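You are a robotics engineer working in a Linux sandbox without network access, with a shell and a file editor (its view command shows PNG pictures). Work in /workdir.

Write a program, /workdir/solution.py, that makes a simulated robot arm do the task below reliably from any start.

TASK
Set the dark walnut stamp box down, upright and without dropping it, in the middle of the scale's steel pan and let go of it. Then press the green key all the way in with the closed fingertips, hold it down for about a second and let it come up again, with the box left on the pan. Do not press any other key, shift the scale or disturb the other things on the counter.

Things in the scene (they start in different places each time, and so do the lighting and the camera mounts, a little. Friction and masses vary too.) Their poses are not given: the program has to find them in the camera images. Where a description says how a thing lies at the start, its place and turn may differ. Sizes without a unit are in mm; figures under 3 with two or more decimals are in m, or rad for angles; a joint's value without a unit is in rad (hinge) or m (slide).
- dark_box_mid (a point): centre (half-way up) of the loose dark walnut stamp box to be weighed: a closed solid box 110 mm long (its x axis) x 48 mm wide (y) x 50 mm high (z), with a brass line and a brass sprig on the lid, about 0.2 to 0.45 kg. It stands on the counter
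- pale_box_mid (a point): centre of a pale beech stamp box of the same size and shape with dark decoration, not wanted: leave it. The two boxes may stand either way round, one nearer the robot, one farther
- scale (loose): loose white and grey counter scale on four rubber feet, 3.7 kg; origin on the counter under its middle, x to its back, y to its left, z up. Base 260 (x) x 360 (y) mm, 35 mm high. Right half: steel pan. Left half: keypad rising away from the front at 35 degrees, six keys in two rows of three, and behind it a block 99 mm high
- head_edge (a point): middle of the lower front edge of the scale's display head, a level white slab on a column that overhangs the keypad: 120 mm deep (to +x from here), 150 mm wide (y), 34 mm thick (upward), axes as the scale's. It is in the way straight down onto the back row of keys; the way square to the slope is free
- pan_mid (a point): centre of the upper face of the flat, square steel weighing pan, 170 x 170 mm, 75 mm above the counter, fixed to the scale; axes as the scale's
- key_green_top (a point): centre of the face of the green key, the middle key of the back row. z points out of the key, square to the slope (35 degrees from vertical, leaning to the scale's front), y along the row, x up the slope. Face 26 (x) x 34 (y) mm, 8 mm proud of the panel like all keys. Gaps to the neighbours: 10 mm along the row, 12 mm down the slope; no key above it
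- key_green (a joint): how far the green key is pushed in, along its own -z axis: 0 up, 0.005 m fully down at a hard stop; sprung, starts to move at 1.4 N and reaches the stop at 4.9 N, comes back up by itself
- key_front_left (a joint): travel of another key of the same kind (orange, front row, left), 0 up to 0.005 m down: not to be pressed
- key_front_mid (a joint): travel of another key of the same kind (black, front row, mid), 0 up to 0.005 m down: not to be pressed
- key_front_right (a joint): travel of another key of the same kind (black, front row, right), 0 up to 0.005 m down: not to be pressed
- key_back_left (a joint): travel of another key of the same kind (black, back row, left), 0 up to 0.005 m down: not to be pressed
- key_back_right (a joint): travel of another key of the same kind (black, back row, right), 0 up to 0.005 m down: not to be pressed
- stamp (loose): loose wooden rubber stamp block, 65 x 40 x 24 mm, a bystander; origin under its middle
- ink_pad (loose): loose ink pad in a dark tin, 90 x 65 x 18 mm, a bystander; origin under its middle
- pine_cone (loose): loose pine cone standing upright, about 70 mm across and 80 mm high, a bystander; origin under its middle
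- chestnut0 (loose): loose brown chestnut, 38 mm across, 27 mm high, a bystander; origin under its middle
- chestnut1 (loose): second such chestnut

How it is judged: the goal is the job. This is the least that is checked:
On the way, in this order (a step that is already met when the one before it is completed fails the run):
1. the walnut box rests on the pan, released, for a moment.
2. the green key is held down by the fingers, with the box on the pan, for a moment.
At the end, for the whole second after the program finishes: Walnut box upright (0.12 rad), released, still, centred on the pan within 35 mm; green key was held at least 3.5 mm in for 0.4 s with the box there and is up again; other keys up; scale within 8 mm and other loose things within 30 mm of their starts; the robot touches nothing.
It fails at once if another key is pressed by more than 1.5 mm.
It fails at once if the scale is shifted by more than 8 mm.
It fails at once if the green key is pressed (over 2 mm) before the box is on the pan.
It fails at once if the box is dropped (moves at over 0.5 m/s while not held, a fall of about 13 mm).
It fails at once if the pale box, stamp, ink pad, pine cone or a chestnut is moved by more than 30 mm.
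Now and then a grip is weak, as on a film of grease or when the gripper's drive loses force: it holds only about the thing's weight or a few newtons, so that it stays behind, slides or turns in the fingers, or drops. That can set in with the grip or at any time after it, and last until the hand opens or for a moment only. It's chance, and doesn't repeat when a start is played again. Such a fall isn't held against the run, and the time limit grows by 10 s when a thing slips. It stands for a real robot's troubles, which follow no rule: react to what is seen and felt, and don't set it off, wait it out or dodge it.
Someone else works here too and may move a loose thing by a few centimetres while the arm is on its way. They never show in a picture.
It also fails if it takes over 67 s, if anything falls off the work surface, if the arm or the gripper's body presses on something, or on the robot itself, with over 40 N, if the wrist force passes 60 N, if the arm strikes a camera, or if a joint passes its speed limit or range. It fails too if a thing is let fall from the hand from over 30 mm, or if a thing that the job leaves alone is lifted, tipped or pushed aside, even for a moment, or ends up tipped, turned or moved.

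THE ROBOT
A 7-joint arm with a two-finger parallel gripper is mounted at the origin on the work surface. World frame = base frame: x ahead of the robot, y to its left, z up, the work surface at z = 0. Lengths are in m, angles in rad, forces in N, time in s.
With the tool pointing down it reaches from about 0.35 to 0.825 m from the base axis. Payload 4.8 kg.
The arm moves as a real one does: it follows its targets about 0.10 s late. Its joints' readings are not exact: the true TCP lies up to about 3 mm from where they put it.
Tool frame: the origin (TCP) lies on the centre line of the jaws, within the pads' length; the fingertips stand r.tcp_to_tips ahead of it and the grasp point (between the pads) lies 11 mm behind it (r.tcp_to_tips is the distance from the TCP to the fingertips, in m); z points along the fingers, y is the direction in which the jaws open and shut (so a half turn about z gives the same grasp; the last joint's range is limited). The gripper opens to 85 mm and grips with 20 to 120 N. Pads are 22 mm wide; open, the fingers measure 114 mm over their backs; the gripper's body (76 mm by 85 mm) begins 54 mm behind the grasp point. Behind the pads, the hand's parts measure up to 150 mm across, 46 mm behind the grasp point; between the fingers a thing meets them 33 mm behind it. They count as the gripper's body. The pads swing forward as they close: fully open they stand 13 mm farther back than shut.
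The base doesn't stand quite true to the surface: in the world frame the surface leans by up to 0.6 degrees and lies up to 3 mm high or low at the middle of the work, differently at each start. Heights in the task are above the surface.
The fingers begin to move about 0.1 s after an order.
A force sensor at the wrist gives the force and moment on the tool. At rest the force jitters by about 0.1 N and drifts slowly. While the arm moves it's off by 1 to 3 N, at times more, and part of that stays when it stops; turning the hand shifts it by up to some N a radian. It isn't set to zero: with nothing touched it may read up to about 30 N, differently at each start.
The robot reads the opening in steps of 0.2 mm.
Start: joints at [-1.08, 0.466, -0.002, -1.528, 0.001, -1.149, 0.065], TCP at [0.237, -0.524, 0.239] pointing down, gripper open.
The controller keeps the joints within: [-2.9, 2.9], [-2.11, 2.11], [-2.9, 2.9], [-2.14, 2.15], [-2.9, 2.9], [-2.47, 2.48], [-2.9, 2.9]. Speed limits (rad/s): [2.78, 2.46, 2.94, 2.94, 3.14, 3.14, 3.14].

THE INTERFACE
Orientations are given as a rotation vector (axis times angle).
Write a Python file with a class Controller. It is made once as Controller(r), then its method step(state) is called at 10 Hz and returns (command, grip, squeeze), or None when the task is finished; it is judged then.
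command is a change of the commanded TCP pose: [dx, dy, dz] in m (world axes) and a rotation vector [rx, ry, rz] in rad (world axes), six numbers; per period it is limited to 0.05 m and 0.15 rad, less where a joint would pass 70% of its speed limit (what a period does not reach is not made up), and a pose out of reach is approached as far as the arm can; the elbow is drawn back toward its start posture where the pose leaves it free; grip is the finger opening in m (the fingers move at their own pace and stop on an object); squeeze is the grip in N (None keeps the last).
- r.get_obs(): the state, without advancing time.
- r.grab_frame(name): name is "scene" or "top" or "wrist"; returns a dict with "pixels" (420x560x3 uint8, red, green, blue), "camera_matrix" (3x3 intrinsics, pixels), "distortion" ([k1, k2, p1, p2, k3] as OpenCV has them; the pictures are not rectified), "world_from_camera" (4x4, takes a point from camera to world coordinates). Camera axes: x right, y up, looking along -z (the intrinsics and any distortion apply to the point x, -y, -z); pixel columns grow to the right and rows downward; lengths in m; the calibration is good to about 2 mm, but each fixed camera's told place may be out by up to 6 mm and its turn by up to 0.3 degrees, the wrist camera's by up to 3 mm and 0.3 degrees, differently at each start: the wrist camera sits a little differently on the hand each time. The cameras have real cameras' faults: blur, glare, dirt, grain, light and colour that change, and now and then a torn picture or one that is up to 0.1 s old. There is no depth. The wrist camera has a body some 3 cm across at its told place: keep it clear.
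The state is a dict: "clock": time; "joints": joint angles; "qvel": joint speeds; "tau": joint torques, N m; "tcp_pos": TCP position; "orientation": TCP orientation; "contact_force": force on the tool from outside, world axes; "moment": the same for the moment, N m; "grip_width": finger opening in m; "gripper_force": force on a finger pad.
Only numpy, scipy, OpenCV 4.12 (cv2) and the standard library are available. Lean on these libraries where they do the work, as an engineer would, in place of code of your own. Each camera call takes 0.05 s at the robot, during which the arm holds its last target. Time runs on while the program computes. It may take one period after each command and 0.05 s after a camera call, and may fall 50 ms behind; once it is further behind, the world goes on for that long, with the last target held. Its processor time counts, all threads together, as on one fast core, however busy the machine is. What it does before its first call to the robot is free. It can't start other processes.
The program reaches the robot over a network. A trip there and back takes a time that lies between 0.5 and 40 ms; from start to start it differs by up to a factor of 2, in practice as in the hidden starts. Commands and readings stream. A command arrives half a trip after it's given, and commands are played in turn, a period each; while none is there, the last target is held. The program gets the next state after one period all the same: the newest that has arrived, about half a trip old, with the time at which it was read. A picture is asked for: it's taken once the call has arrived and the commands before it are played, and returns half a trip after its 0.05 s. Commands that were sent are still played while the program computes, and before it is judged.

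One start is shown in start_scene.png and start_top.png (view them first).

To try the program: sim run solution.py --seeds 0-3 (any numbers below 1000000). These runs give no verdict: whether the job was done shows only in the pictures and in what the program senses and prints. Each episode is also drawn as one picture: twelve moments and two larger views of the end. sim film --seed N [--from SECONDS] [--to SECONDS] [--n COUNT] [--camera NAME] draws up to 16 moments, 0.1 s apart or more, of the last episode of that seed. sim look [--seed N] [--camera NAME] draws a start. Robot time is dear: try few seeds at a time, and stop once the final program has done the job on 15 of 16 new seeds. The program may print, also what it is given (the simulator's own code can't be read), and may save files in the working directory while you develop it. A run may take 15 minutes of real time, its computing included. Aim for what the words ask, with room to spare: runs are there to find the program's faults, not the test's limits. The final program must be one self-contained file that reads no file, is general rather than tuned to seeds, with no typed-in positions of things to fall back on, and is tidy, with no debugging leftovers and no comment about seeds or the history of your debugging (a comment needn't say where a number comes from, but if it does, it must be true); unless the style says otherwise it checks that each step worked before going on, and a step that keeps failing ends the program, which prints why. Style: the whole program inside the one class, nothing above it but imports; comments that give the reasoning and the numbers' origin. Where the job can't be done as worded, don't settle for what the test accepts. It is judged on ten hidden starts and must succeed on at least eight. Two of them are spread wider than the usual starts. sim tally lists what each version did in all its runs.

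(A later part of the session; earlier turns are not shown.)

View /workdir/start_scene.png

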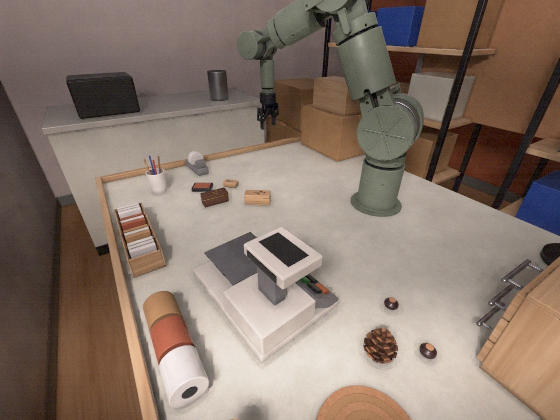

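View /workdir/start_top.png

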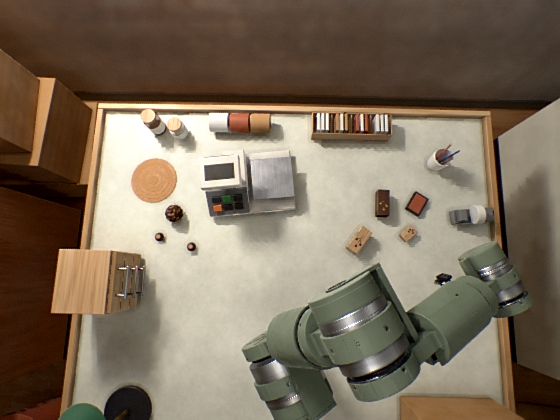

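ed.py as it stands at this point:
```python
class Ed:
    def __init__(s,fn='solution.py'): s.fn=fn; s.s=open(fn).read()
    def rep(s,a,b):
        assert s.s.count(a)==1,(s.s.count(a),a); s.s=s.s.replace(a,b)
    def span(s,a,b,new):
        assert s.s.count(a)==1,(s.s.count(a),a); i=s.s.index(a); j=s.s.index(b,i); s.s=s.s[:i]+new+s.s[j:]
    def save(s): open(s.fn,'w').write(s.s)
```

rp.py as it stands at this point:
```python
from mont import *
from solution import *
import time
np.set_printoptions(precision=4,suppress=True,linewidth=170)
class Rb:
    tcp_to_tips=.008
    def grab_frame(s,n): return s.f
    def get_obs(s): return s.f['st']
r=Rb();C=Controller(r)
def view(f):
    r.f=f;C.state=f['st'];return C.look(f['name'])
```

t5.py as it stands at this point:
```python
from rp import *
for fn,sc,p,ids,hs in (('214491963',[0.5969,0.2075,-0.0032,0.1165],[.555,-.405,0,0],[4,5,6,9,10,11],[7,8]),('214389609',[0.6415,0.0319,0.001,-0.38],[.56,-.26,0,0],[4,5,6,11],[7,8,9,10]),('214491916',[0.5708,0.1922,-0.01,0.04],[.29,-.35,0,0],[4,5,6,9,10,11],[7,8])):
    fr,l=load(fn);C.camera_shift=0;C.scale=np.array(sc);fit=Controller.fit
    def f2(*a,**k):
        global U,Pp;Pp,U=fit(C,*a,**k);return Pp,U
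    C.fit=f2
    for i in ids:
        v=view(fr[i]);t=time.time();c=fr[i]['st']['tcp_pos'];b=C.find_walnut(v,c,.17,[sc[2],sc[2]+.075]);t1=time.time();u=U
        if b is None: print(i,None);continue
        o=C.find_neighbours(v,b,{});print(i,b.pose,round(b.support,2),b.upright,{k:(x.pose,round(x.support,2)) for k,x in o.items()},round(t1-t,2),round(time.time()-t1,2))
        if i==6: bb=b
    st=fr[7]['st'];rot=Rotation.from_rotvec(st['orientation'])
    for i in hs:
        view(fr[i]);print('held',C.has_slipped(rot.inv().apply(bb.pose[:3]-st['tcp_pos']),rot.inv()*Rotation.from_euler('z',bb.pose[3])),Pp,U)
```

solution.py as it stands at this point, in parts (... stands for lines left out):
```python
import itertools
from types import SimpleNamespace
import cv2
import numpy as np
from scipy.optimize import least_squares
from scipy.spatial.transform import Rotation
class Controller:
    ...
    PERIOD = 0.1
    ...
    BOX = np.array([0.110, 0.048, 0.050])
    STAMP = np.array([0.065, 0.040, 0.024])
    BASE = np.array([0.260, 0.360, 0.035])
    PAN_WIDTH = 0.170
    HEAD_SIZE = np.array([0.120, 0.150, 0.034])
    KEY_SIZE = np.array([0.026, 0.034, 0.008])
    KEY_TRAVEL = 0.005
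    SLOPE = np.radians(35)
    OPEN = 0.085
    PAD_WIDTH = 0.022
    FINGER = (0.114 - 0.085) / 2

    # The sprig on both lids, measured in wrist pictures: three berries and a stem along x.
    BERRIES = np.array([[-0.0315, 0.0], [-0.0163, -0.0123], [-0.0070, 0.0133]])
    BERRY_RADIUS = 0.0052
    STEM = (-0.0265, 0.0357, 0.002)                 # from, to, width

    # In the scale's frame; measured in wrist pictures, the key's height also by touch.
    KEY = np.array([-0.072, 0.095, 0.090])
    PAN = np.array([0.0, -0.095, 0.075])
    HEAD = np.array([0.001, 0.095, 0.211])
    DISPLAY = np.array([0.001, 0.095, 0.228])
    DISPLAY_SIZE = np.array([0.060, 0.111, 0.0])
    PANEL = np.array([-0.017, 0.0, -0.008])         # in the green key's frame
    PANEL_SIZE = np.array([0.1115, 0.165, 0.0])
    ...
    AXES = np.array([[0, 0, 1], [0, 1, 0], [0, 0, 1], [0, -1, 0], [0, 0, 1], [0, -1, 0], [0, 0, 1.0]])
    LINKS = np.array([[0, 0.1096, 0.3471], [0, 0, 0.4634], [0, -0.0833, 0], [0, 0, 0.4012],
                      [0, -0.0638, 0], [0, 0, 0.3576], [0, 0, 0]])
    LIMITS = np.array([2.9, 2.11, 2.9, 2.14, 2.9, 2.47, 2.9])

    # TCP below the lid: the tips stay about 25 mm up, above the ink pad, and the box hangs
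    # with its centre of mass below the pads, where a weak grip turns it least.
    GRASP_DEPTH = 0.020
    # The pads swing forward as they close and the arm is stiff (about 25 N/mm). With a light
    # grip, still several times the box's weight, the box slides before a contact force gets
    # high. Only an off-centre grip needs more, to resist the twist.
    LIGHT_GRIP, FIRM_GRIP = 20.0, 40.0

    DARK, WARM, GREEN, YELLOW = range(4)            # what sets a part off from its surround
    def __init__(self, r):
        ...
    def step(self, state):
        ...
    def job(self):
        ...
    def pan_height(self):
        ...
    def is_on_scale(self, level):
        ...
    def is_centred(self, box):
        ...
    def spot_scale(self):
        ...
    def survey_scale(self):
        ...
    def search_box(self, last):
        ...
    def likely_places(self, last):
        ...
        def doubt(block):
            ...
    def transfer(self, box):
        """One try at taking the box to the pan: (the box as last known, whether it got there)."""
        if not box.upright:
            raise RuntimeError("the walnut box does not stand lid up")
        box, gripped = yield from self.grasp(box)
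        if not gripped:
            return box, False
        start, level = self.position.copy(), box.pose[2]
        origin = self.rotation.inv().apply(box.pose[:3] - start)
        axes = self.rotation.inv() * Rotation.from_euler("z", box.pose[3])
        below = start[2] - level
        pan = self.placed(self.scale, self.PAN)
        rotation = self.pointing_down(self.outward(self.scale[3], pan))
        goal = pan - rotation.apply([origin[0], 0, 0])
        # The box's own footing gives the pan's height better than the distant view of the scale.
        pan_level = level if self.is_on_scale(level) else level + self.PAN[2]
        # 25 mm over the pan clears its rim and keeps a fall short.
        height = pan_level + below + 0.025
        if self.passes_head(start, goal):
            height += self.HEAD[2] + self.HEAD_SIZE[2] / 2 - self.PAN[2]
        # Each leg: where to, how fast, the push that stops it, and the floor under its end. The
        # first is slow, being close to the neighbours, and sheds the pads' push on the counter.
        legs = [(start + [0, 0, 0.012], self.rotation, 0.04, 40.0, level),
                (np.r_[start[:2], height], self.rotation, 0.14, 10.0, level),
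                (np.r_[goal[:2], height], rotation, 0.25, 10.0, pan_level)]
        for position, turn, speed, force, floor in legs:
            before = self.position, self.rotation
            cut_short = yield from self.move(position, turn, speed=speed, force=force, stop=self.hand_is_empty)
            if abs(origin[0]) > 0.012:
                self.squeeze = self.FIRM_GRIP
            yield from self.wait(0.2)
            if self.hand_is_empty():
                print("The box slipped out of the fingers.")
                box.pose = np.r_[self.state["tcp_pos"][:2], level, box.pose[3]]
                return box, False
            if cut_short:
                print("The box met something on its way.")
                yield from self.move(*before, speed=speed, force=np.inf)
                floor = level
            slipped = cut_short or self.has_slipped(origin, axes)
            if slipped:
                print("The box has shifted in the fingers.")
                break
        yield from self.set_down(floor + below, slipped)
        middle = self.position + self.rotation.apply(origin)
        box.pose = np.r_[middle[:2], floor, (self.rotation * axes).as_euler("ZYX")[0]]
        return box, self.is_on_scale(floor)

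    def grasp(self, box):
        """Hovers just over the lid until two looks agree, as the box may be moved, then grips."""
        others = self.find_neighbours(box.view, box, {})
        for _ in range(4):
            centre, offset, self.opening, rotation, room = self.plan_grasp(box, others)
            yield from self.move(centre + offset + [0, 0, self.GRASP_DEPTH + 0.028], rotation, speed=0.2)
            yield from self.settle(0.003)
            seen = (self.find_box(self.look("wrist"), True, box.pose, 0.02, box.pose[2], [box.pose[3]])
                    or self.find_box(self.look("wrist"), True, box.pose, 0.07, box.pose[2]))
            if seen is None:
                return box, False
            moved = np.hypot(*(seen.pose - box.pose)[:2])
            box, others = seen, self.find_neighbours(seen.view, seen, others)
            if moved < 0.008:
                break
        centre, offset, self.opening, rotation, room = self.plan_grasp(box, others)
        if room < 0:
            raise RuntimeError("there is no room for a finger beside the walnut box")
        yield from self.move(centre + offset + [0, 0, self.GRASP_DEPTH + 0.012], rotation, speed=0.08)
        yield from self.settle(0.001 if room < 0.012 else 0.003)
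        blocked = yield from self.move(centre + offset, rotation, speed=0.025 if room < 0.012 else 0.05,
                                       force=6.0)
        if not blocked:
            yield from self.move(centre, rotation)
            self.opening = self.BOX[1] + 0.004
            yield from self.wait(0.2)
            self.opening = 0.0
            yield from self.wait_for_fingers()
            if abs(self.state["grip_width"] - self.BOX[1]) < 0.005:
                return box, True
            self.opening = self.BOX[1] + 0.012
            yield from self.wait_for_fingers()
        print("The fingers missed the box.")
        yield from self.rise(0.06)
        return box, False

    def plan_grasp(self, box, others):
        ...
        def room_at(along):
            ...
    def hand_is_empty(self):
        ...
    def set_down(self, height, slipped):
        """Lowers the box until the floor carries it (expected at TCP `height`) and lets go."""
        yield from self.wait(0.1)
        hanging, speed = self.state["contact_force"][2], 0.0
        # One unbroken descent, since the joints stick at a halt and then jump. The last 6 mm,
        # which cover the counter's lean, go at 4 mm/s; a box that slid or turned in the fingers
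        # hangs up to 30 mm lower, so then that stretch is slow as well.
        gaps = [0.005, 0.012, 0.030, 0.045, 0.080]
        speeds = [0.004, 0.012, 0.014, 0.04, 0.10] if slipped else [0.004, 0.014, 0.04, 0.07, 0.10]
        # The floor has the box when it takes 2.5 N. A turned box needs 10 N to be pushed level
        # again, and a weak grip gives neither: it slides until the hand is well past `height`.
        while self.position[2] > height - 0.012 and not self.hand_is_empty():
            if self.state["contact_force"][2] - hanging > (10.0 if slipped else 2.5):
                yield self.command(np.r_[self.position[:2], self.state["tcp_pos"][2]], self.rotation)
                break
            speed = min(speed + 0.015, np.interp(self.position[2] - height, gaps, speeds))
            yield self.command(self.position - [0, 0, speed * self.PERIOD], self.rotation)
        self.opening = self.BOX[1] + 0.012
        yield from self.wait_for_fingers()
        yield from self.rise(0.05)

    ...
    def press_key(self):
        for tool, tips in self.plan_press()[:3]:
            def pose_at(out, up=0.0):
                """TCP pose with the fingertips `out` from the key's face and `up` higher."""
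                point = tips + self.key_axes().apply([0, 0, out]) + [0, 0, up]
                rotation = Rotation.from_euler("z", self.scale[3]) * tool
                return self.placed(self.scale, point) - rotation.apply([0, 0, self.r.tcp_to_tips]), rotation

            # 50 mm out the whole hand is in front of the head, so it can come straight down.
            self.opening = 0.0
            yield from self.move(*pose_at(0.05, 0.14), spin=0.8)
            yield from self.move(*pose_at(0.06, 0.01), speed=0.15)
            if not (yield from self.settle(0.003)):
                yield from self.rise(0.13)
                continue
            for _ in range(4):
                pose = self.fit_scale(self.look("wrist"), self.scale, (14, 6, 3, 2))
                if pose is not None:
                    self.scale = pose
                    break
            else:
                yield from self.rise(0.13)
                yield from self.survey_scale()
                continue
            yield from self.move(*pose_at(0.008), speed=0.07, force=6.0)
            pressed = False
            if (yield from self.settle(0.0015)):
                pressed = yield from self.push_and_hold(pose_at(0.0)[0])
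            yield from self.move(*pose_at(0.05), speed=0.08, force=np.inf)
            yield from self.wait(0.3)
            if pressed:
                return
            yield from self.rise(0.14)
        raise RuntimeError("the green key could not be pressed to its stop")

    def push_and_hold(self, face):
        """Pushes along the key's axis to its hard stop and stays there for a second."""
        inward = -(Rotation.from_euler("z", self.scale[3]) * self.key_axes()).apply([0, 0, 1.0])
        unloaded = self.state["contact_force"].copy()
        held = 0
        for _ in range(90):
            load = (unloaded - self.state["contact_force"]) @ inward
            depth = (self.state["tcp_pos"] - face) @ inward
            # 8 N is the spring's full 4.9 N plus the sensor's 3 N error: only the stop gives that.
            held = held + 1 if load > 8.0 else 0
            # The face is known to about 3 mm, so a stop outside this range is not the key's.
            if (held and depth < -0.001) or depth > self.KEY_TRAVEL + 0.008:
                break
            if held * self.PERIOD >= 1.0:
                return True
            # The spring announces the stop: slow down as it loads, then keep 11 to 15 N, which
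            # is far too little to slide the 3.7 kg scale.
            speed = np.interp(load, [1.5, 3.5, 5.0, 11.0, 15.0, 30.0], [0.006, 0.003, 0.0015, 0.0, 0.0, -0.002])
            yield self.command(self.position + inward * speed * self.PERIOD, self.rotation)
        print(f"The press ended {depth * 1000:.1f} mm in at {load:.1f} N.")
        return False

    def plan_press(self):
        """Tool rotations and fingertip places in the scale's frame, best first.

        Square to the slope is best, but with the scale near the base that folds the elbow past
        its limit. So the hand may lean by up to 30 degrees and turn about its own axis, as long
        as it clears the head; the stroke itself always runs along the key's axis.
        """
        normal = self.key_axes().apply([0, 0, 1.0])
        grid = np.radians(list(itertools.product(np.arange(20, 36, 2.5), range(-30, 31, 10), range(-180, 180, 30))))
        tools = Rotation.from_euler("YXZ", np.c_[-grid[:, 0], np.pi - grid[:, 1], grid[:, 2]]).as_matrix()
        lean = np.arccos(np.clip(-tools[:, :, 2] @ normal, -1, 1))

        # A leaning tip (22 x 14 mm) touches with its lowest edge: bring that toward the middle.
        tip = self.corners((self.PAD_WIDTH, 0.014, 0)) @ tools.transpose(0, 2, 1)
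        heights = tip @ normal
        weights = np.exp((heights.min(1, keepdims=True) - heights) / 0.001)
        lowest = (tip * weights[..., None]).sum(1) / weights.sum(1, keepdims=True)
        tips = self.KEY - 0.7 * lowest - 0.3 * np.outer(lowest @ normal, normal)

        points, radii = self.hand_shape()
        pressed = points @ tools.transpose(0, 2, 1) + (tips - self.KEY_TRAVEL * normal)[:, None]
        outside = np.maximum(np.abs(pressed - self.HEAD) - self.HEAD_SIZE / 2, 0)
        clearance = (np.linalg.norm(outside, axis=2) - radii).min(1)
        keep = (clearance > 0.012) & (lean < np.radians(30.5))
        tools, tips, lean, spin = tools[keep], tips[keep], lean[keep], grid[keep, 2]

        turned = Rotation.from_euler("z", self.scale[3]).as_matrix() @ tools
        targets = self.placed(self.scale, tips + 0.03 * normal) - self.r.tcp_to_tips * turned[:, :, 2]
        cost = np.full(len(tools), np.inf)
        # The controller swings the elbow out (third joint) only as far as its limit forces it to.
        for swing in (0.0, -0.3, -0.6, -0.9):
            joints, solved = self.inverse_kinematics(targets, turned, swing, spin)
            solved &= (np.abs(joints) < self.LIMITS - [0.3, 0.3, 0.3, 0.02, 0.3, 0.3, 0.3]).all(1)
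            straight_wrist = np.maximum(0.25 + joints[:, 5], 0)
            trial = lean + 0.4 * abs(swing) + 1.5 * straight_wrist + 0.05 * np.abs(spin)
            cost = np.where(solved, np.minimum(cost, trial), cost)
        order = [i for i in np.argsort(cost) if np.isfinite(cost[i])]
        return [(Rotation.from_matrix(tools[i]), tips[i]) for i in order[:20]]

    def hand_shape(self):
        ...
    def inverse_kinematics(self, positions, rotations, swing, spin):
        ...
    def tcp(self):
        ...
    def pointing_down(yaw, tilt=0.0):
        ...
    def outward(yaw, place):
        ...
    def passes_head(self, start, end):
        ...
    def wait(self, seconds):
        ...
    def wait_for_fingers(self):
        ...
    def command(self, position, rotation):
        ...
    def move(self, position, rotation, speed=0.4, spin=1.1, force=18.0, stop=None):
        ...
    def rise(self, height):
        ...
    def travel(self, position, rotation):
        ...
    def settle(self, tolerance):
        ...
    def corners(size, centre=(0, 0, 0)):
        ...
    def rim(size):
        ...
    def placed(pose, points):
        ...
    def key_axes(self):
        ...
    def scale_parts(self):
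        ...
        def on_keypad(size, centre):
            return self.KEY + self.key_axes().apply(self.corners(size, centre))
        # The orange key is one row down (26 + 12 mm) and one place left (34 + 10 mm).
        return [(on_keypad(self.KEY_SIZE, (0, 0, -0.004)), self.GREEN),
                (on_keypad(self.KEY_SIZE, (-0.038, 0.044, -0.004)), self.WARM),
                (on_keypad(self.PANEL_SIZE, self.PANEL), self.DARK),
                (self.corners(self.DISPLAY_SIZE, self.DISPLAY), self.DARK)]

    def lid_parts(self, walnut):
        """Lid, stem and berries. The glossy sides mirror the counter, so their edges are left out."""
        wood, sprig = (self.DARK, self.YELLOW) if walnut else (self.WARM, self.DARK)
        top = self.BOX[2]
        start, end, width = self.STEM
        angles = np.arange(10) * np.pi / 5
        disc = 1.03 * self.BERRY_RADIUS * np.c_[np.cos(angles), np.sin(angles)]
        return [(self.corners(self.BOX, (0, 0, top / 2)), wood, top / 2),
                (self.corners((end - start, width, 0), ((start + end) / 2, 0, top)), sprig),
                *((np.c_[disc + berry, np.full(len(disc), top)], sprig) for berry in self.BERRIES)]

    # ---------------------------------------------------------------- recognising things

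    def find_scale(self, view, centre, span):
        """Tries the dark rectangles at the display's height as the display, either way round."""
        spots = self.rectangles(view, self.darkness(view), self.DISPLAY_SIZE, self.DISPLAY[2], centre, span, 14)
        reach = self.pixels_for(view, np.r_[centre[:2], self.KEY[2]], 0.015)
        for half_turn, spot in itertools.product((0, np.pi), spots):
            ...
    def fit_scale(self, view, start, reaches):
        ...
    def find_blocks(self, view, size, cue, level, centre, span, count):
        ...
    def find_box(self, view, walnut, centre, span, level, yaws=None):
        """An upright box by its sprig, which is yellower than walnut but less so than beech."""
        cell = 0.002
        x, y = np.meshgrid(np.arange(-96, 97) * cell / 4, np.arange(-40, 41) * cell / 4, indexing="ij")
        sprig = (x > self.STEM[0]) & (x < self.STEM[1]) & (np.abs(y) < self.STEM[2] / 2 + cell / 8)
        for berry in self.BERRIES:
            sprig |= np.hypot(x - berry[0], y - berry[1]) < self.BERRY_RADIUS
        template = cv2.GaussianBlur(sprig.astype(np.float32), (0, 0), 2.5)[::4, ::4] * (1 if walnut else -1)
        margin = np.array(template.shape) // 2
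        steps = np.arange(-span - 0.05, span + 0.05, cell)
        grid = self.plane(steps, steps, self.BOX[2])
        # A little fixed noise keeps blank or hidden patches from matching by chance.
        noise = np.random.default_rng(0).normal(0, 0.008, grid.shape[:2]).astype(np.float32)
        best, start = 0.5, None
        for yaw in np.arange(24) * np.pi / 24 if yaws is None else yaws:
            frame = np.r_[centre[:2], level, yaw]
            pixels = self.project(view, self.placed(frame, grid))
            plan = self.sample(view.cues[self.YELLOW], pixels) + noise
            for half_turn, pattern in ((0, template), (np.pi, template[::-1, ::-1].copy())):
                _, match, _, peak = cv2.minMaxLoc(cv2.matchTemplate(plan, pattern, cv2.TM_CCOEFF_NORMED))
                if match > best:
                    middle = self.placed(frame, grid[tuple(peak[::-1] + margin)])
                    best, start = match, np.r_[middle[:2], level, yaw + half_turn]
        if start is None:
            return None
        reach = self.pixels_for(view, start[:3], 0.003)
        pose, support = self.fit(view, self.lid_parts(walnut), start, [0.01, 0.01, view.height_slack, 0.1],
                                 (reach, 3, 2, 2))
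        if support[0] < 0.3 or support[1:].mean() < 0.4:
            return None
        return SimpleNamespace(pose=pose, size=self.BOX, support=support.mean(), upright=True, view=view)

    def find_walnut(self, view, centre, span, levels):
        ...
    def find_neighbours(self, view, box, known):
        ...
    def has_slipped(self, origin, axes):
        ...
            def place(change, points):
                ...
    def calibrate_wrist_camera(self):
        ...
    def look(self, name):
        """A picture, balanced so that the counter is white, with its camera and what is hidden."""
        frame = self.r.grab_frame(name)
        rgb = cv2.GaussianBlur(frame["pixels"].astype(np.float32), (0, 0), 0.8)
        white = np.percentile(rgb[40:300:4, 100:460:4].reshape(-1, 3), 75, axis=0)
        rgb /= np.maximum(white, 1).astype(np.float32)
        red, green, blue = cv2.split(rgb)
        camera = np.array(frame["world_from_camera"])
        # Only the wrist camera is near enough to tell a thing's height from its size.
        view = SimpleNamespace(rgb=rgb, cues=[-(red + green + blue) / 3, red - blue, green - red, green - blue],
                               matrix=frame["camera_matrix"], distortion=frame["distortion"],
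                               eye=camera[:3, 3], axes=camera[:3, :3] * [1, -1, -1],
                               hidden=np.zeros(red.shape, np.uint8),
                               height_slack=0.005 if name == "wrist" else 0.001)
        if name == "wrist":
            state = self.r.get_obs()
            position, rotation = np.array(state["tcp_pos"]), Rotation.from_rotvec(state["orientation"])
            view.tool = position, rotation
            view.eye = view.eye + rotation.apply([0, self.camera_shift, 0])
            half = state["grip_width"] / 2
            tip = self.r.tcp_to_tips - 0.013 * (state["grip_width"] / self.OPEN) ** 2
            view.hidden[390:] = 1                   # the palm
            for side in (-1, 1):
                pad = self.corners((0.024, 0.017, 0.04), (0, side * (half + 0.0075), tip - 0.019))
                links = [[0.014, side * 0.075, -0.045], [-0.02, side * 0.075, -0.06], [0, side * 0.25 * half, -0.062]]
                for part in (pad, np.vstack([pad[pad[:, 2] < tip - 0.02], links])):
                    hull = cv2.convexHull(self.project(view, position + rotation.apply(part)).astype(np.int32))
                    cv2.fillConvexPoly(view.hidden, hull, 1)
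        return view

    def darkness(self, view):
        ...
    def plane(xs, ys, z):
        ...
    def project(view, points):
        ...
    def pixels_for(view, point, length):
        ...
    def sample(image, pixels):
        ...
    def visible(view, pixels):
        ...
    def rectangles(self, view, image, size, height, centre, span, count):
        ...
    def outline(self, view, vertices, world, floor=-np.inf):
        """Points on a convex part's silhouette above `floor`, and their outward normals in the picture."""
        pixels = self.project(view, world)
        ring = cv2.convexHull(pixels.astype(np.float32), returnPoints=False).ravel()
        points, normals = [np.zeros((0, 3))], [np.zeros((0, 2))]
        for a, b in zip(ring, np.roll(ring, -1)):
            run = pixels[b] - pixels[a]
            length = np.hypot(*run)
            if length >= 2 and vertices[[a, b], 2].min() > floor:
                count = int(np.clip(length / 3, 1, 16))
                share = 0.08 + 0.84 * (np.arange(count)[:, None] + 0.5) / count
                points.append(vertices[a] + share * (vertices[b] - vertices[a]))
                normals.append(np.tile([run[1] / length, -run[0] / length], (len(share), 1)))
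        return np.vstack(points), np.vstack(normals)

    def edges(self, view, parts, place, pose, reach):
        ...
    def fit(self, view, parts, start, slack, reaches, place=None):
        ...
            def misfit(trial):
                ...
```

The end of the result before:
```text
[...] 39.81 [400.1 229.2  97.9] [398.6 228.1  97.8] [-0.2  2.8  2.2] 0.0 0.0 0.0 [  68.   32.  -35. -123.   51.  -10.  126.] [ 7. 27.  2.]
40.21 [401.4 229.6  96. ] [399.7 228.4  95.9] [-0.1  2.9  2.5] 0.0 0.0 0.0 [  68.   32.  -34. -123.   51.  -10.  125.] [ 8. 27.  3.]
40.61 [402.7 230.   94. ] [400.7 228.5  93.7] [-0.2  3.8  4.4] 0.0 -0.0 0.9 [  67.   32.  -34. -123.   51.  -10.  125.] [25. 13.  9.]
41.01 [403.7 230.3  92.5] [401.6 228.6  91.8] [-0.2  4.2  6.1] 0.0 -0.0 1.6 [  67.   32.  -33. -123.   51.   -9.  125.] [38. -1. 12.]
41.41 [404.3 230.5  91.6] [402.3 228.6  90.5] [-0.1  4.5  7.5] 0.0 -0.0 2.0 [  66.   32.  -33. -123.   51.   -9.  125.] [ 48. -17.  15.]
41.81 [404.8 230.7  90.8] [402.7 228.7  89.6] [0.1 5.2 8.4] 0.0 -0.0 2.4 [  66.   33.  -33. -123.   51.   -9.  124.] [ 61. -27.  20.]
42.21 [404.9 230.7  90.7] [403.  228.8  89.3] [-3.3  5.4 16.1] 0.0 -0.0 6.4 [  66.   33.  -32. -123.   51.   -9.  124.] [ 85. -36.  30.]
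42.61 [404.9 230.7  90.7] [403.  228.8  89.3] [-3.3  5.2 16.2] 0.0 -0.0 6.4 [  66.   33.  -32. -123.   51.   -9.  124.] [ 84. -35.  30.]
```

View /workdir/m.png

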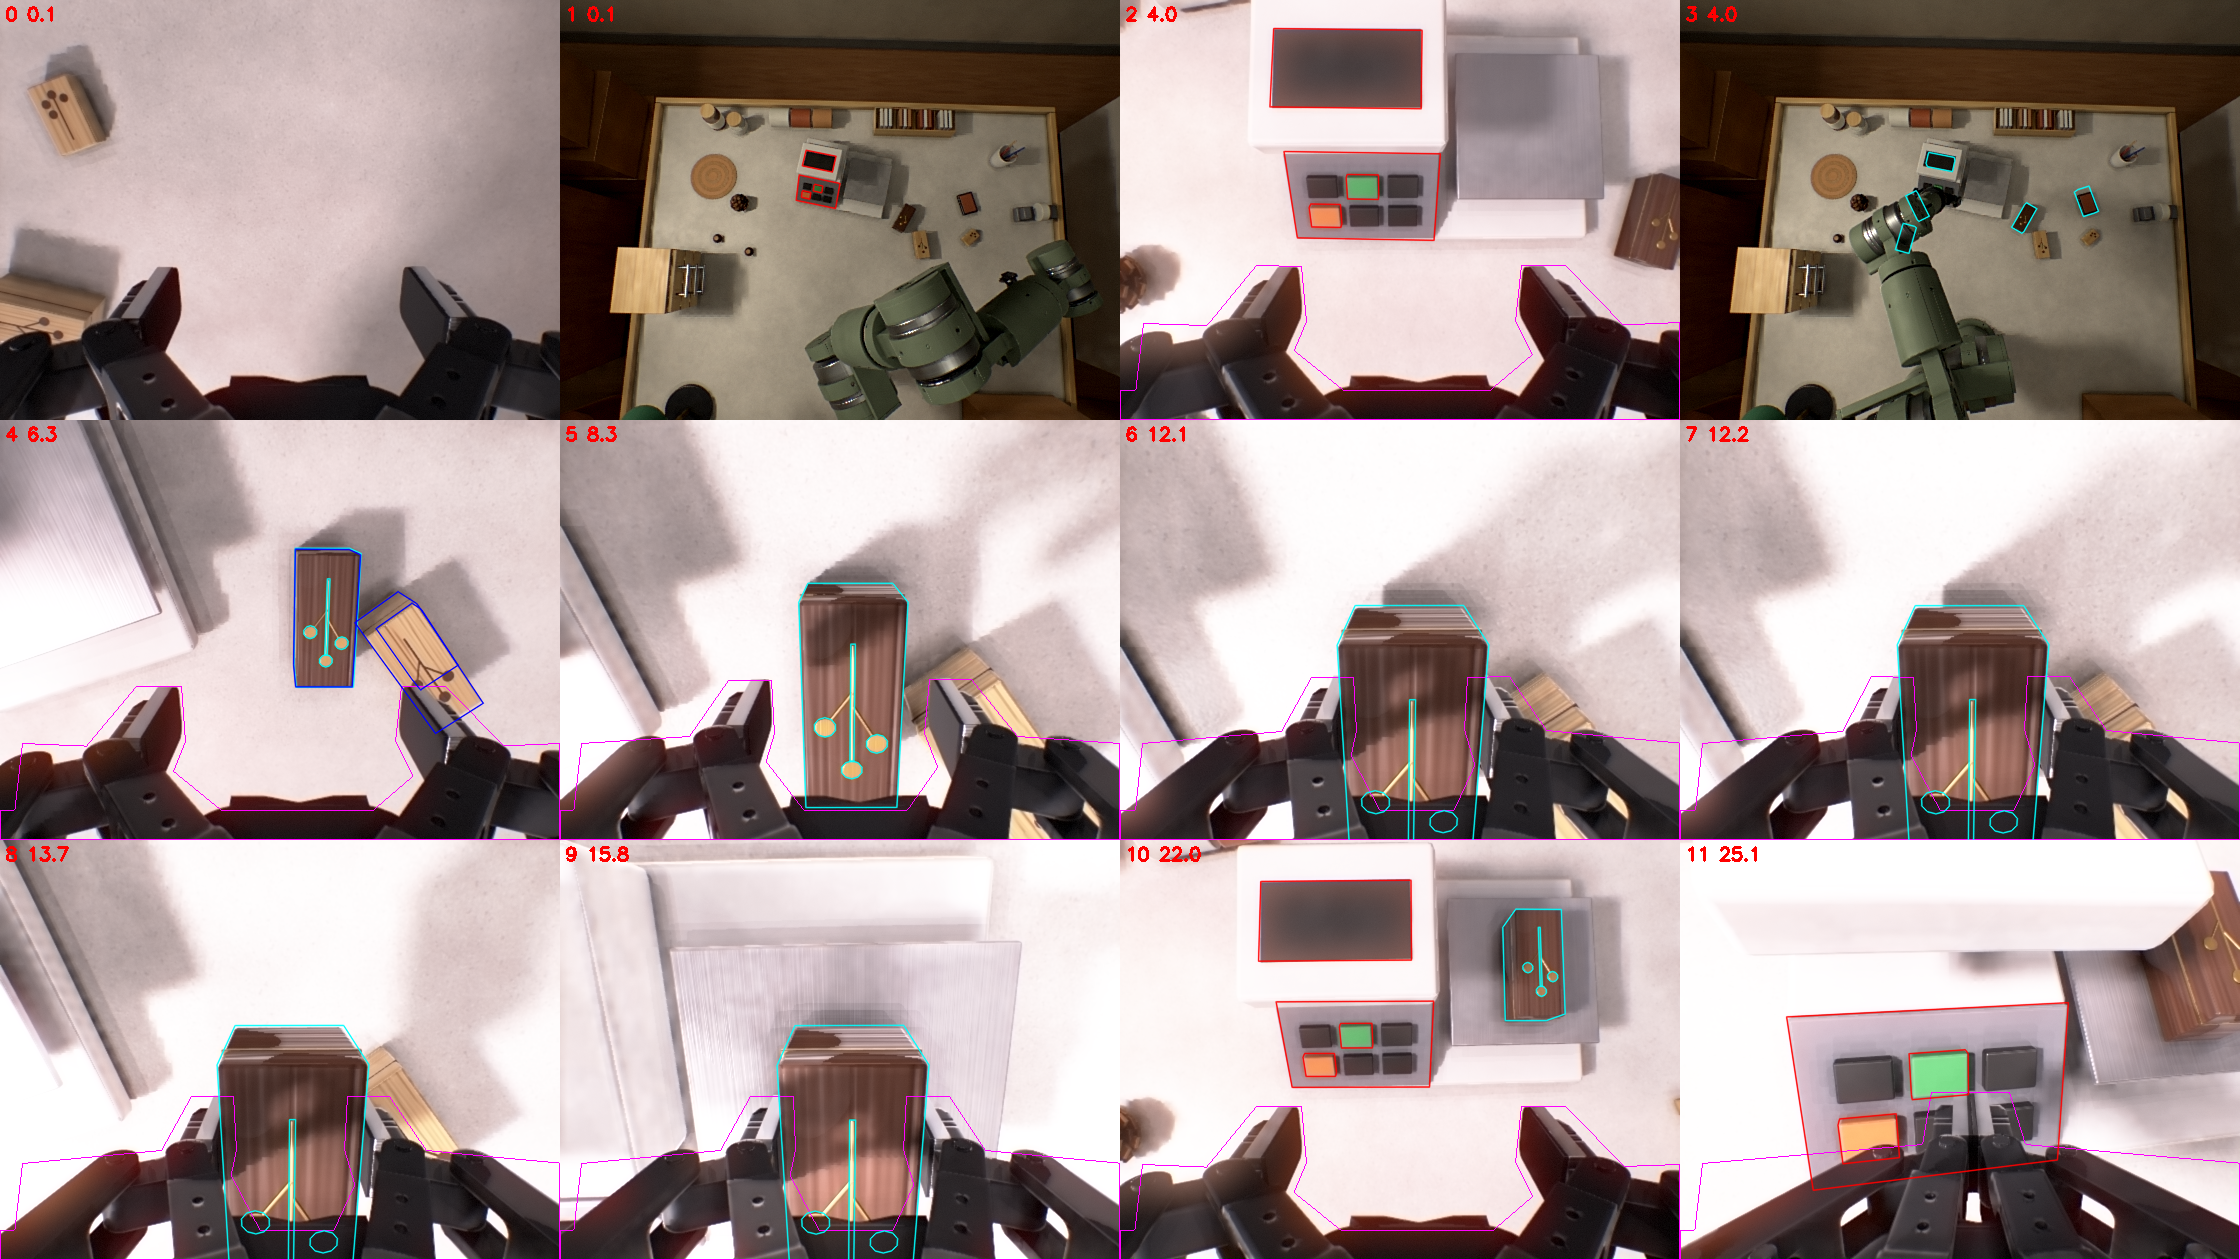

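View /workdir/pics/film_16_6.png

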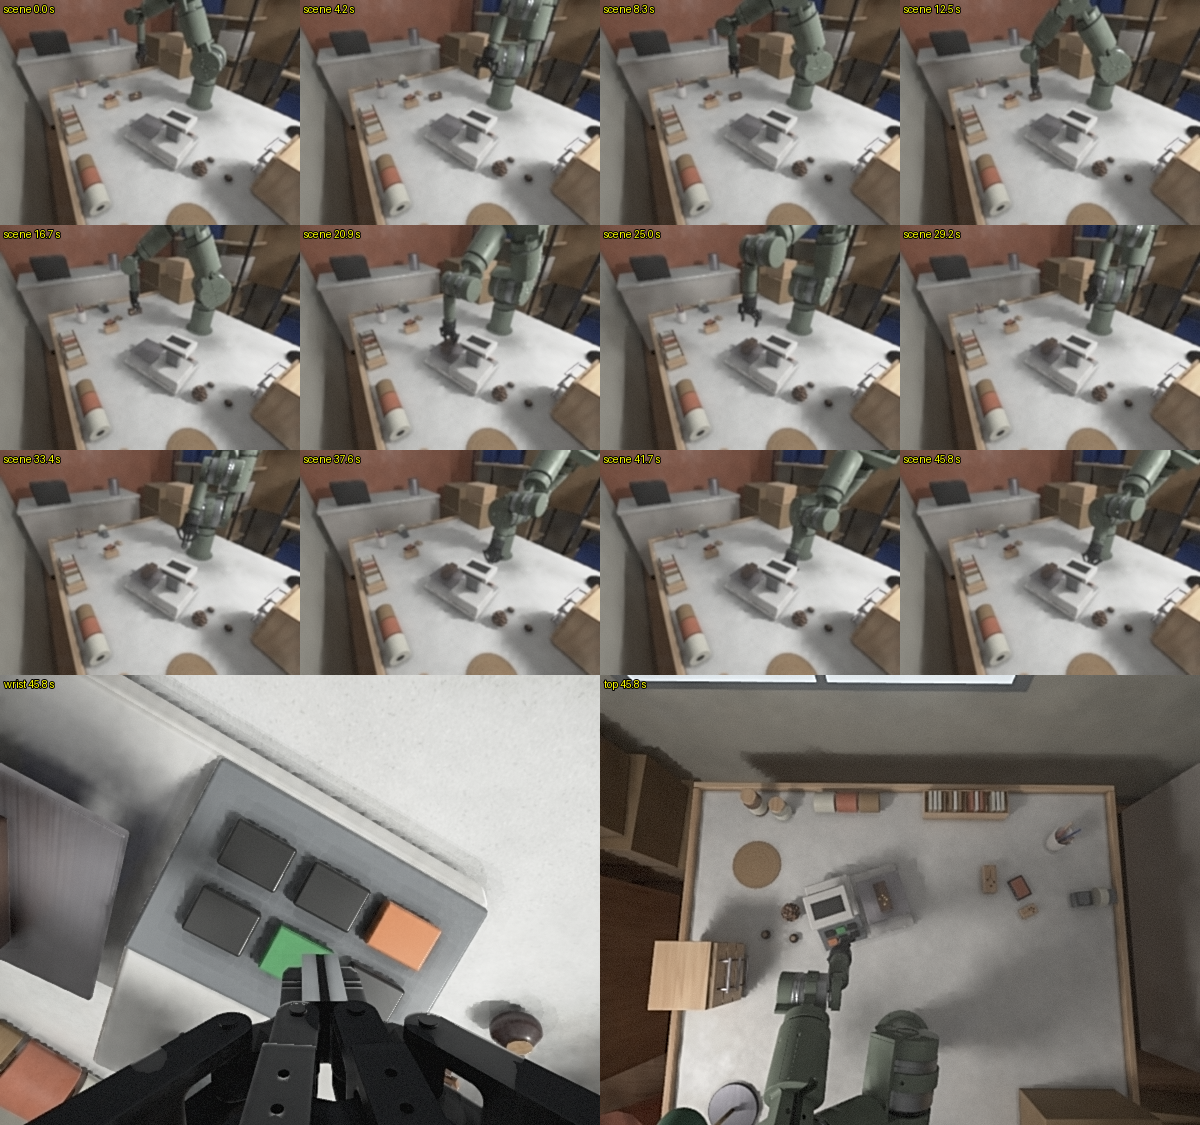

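```bash
cd /workdir; python3 - <<'E'
from ed import Ed
e=Ed()
e.span("    # The sprig on both lids","    # In the scale's frame;",'''    # The sprig on both lids, measured in wrist pictures: three berries, each on a twig.
    BERRIES = np.array([[-0.0315, 0.0], [-0.0163, -0.0123], [-0.0070, 0.0133]])
    TWIG_ROOTS = np.array([[0.0357, 0.0], [0.0035, 0.0], [0.0115, 0.0]])
    BERRY_RADIUS, TWIG_WIDTH = 0.0052, 0.0018

''')
e.span("    def lid_parts(","    # ---------------------------------------------------------------- recognising",'''    def sprig_shapes(self):
        """Convex outlines of the three berries, then of their twigs."""
        angles = np.arange(10) * np.pi / 5
        berries = [berry + 1.03 * self.BERRY_RADIUS * np.c_[np.cos(angles), np.sin(angles)] for berry in self.BERRIES]
        twigs = []
        for berry, root in zip(self.BERRIES, self.TWIG_ROOTS):
            along = (root - berry) / np.linalg.norm(root - berry)
            start, across = berry + self.BERRY_RADIUS * along, along[::-1] * [1, -1] * self.TWIG_WIDTH / 2
            twigs.append(np.array([start - across, start + across, root + across, root - across]))
        return berries + twigs

    def lid_parts(self, walnut):
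        """The lid, then the sprig. The glossy sides mirror the counter, so their edges are left out."""
        wood, sprig = (self.DARK, self.YELLOW) if walnut else (self.WARM, self.DARK)
        top = self.BOX[2]
        return [(self.corners(self.BOX, (0, 0, top / 2)), wood, top / 2),
                *((np.c_[shape, np.full(len(shape), top)], sprig) for shape in self.sprig_shapes())]

''')
e.span("        x, y = np.meshgrid(np.arange(-96","        margin =",'''        # The inside of the lid, drawn four times finer than the search and then thinned out.
        drawing = np.zeros((193, 81), np.float32)
        for shape in self.sprig_shapes():
            cv2.fillConvexPoly(drawing, np.round(shape[:, ::-1] * 4 / cell + [40, 96]).astype(np.int32), 1.0)
        template = cv2.GaussianBlur(drawing, (0, 0), 2.5)[::4, ::4] * (1 if walnut else -1)
''')
e.rep("support[1:].mean() < 0.4","support[1:4].mean() < 0.4")
e.rep("support=support.mean(), upright=True","support=support[:4].mean(), upright=True")
e.rep("view.hidden[390:]","view.hidden[372:]")
e.rep("int(np.clip(length / 3, 1, 16))","int(np.clip(length / 4, 1, 30))")
# grasp
e.span("            yield from self.move(centre, rotation)\n","            yield from self.wait_for_fingers()\n            if abs(",'''            # The pads land on a hand that has just begun to rise. Its joints then give way to
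            # their forward swing, which would otherwise wedge the box against the counter.
            yield from self.wait(0.2)
            self.opening = self.BOX[1] + 0.004
            yield from self.move(centre + [0, 0, 0.004], rotation, speed=0.015)
            self.opening = 0.0
''')
e.rep("start, level = self.position.copy(), box.pose[2]","start, level = self.tcp()[0], box.pose[2]")
e.rep("legs = [(start + [0, 0, 0.012], self.rotation, 0.04, 40.0, level),\n                (np.r_[start[:2], height], self.rotation, 0.14, 10.0, level),","legs = [(self.position + [0, 0, 0.010], self.rotation, 0.04, np.inf, level),\n                (np.r_[self.position[:2], height], self.rotation, 0.14, 10.0, level),")
e.rep("GRASP_DEPTH = 0.020","GRASP_DEPTH = 0.021")
e.span("        gaps = [0.005","        while self.position[2] > height",'''        gaps = [0.005, 0.012, 0.025, 0.045, 0.080]
        speeds = [0.004, 0.006, 0.007, 0.04, 0.10] if slipped else [0.004, 0.014, 0.035, 0.07, 0.10]
        # The floor has the box when it takes 2.5 N. A turned box needs 10 N to be pushed level
        # again, and a weak grip gives neither: it slides until the hand is well past `height`.
''')
e.rep("hangs up to 30 mm lower","hangs up to 25 mm lower")
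# press
e.rep("list(itertools.product(np.arange(20, 36, 2.5), range(-30, 31, 10), range(-180, 180, 30)))","list(itertools.product(np.arange(20, 36, 2.5), range(-30, 31, 5), range(-165, 166, 15)))")
e.rep("for swing in (0.0, -0.3, -0.6, -0.9):","for swing in (0.0, -0.3, -0.6, -0.9, -1.1):")
e.rep("            straight_wrist =","            # On the way in, the last joint may have to take over the fifth one's share of the turn.\n            solved &= np.abs(joints[:, 4] + joints[:, 6]) < 2.5\n            straight_wrist =")
e.rep("0.05 * np.abs(spin)","0.1 * np.abs(spin)")
e.rep("np.radians(30.5)","np.radians(32)");e.rep("lean by up to 30 degrees","lean by up to 32 degrees")
e.rep('''            yield from self.move(*pose_at(0.05, 0.14), spin=0.8)
''','''            yield from self.move(*pose_at(0.05, 0.14), spin=0.9)
            if not (yield from self.settle(0.008)):
                continue
''')
e.rep("            yield self.command(self.position + inward * speed * self.PERIOD, self.rotation)",'''            # Until the touch, steer back onto the key's axis: at a joint limit the arm drifts off.
            astray = (self.state["tcp_pos"] - face - depth * inward) * (load < 1.0)
            yield self.command(self.position + inward * speed * self.PERIOD - 0.1 * astray, self.rotation)''')
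e.save()
E
cat > t7.py <<'E'
from rp import *
C.camera_in_tool=np.array([.073,-.0065,-.134])
keys=[(.41,.23,.3),(.429,.21,.5),(.43,.2,.08),(.425,.284,.22),(.411,.273,.16),(.438,.184,.18),(.44,.235,.12),(.478,.135,-.43),(.524,.067,.17),(.58,.03,0),(.55,.15,.43),(.62,.16,-.15),(.40,.12,.2),(.44,.05,-.3),(.40,.2,.6),(.38,.15,0),(.7,.3,-.5),(.7,.1,.5)]
for x,y,yaw in keys:
    p=np.array([0,0,0,yaw]);p[:2]=np.array([x,y])-C.placed(p,C.KEY)[:2];C.scale=p;t=time.time();o=C.plan_press()
    def d(T):
        m=T.as_matrix();return int(np.degrees(np.arccos(-m[:,2]@C.key_axes().apply([0,0,1])-1e-9))),int(np.degrees(np.arctan2(m[1,0],m[0,0])))
    print(x,y,yaw,len(o),[d(T) for T,_ in o[:5]],round(time.time()-t,2))
fr,l=load('214791604');C.camera_shift=.0021;C.scale=np.array([0.6721,0.0383,0,-0.2]);fit=Controller.fit
def f2(*a,**k):
    global U,Pp;Pp,U=fit(C,*a,**k);return Pp,U
C.fit=f2
bb=C.find_box(view(fr[5]),True,np.array([.4867,-.2241]),.02,-.005,[5.7788]);print(bb.pose,U)
rot=Rotation.from_rotvec(fr[6]['st']['orientation'])
for i in (6,8,9):
    view(fr[i]);print(C.has_slipped(rot.inv().apply(bb.pose[:3]-[0.5042,-0.2338,0.0249]),rot.inv()*Rotation.from_euler('z',bb.pose[3])),Pp,U)
E
OMP_NUM_THREADS=1 python3 t7.py;OMP_NUM_THREADS=1 python3 t5.py
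```

```text
0.41 0.23 0.3 20 [(7, 32), (10, 32), (10, -35), (15, 16), (15, -18)] 0.2
0.429 0.21 0.5 20 [(16, 34), (11, 34), (25, 35), (12, 34), (20, 35)] 0.19
0.43 0.2 0.08 20 [(5, 0), (5, -18), (5, 17), (5, -17), (5, 17)] 0.17
0.425 0.284 0.22 20 [(0, 0), (5, 0), (0, -18), (0, 18), (5, 18)] 0.17
0.411 0.273 0.16 20 [(0, 0), (0, 18), (0, -18), (0, 35), (0, -35)] 0.17
0.438 0.184 0.18 20 [(10, 0), (7, 32), (10, 17), (10, -18), (10, -36)] 0.16
0.44 0.235 0.12 20 [(0, 0), (0, 18), (0, -18), (5, 17), (0, -35)] 0.16
0.478 0.135 -0.43 20 [(20, -18), (20, -36), (10, 0), (0, 0), (2, 17)] 0.16
0.524 0.067 0.17 20 [(2, 17), (2, 34), (2, -34), (0, 0), (2, 49)] 0.17
0.58 0.03 0 0 [] 0.16
0.55 0.15 0.43 20 [(0, 0), (5, 17), (0, -18), (0, 18), (5, 35)] 0.16
0.62 0.16 -0.15 20 [(5, 0), (10, 32), (10, -35), (5, 17), (5, -18)] 0.17
0.4 0.12 0.2 5 [(30, -54), (30, 125), (30, 145), (30, 146), (30, 163)] 0.17
0.44 0.05 -0.3 20 [(10, 0), (10, -18), (10, 32), (10, -35), (15, 16)] 0.17
0.4 0.2 0.6 20 [(21, 34), (15, 35), (30, 35), (25, 17), (30, 34)] 0.16
0.38 0.15 0 0 [] 0.16
0.7 0.3 -0.5 20 [(0, 0), (0, 18), (0, -18), (0, 35), (0, -35)] 0.17
0.7 0.1 0.5 20 [(0, 0), (0, 18), (0, -18), (0, 35), (0, -35)] 0.17
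[ 0.487  -0.2243 -0.0049  5.7791] [1.     1.     1.     1.     0.65   0.3889 0.5556]
False [-0.0008 -0.0002  0.001   0.0068 -0.0024] [0.25   0.     0.     0.25   0.8718 0.5    0.6667]
False [-0.001  -0.0002  0.001   0.006  -0.001 ] [0.25   0.     0.     0.25   0.8718 0.5    0.619 ]
False [-0.0014  0.0002  0.0013  0.0155 -0.006 ] [0.25   0.     0.     0.25   0.8974 0.625  0.8095]
4 [ 0.5521 -0.411  -0.0037  6.0793] 1.0 True {'pale': (array([ 0.576 , -0.3292, -0.0043,  5.9936]), np.float64(0.99)), 'stamp': (array([ 0.4177, -0.4685, -0.0158, -0.6167]), np.float64(0.92))} 0.26 0.14
5 [ 0.5602 -0.3977 -0.0045  6.0748] 0.89 True {'pale': (array([ 0.5744, -0.3261, -0.0104,  6.0035]), np.float64(0.92)), 'stamp': (array([ 0.4169, -0.4631, -0.0063, -0.517 ]), np.float64(0.58))} 0.25 0.14
6 [ 0.5604 -0.3976 -0.0026  6.0773] 0.97 True {'stamp': (array([ 0.5673, -0.5405,  0.0006,  0.3661]), np.float64(0.82))} 0.24 0.16
9 [ 0.5685 -0.3964 -0.0083  6.0846] 0.95 True {'pale': (array([ 0.5762, -0.3262, -0.0055,  6.0037]), np.float64(1.0)), 'stamp': (array([ 0.4196, -0.4696, -0.0143, -0.5648]), np.float64(0.8))} 0.25 0.14
10 [ 0.5691 -0.396  -0.0035  6.0866] 0.93 True {} 0.24 0.17
11 [ 0.5688 -0.3958 -0.0028  6.0865] 0.97 True {} 0.24 0.18
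held False [ 0.0002  0.0024 -0.0009 -0.0091  0.0041] [0.8125 0.     1.     1.     0.5574 0.3462 0.6154]
held False [ 0.0001  0.0026 -0.0006 -0.0112  0.0045] [0.625  0.     1.     1.     0.541  0.3462 0.4231]
4 [ 0.5581 -0.2606 -0.0045  0.0914] 0.9 True {'pale': (array([ 0.4144, -0.3084, -0.0056,  5.7521]), np.float64(0.56))} 0.25 0.13
5 [ 0.5585 -0.2608 -0.0025  0.0962] 0.97 True {} 0.22 0.14
6 [ 0.5582 -0.2611 -0.0017  0.098 ] 0.92 True {} 0.21 0.13
11 [ 0.6097 -0.063   0.0617  5.9053] 1.0 True {} 0.25 0.14
held False [ 0.0007  0.0006 -0.0016 -0.0075 -0.004 ] [1.     0.     1.     0.95   0.5082 0.375  0.3846]
held False [ 0.0007  0.0004 -0.0017 -0.0064 -0.002 ] [1.     0.     1.     0.95   0.5738 0.3333 0.52  ]
held False [ 0.0004  0.0006 -0.0013 -0.0023 -0.0022] [1.     0.     1.     1.     0.8689 0.3333 0.625 ]
held False [ 0.0002  0.0006 -0.0013 -0.0011 -0.0008] [1.     0.     0.9412 1.     0.9016 0.4167 0.7917]
4 [ 0.2928 -0.3494 -0.0048  5.5757] 0.89 True {} 0.25 0.12
5 [ 0.2918 -0.3486 -0.0064  5.5767] 0.99 True {} 0.24 0.12
6 [ 0.2908 -0.3479 -0.0072  5.5765] 1.0 True {} 0.22 0.13
9 [ 0.2912 -0.3537 -0.0031  5.5747] 0.99 True {} 0.25 0.11
10 [ 0.2898 -0.3529 -0.0063  5.5789] 0.99 True {} 0.23 0.11
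11 [ 0.2887 -0.3522 -0.0072  5.5786] 0.98 True {} 0.2 0.12
held False [ 0.0008  0.0012 -0.0017  0.0067 -0.0056] [0.8125 0.     1.     0.95   0.8197 0.3846 0.7692]
held False [ 0.0008  0.0013 -0.0014  0.0107 -0.0045] [0.875  0.     1.     1.     0.8033 0.3462 0.7692]
```

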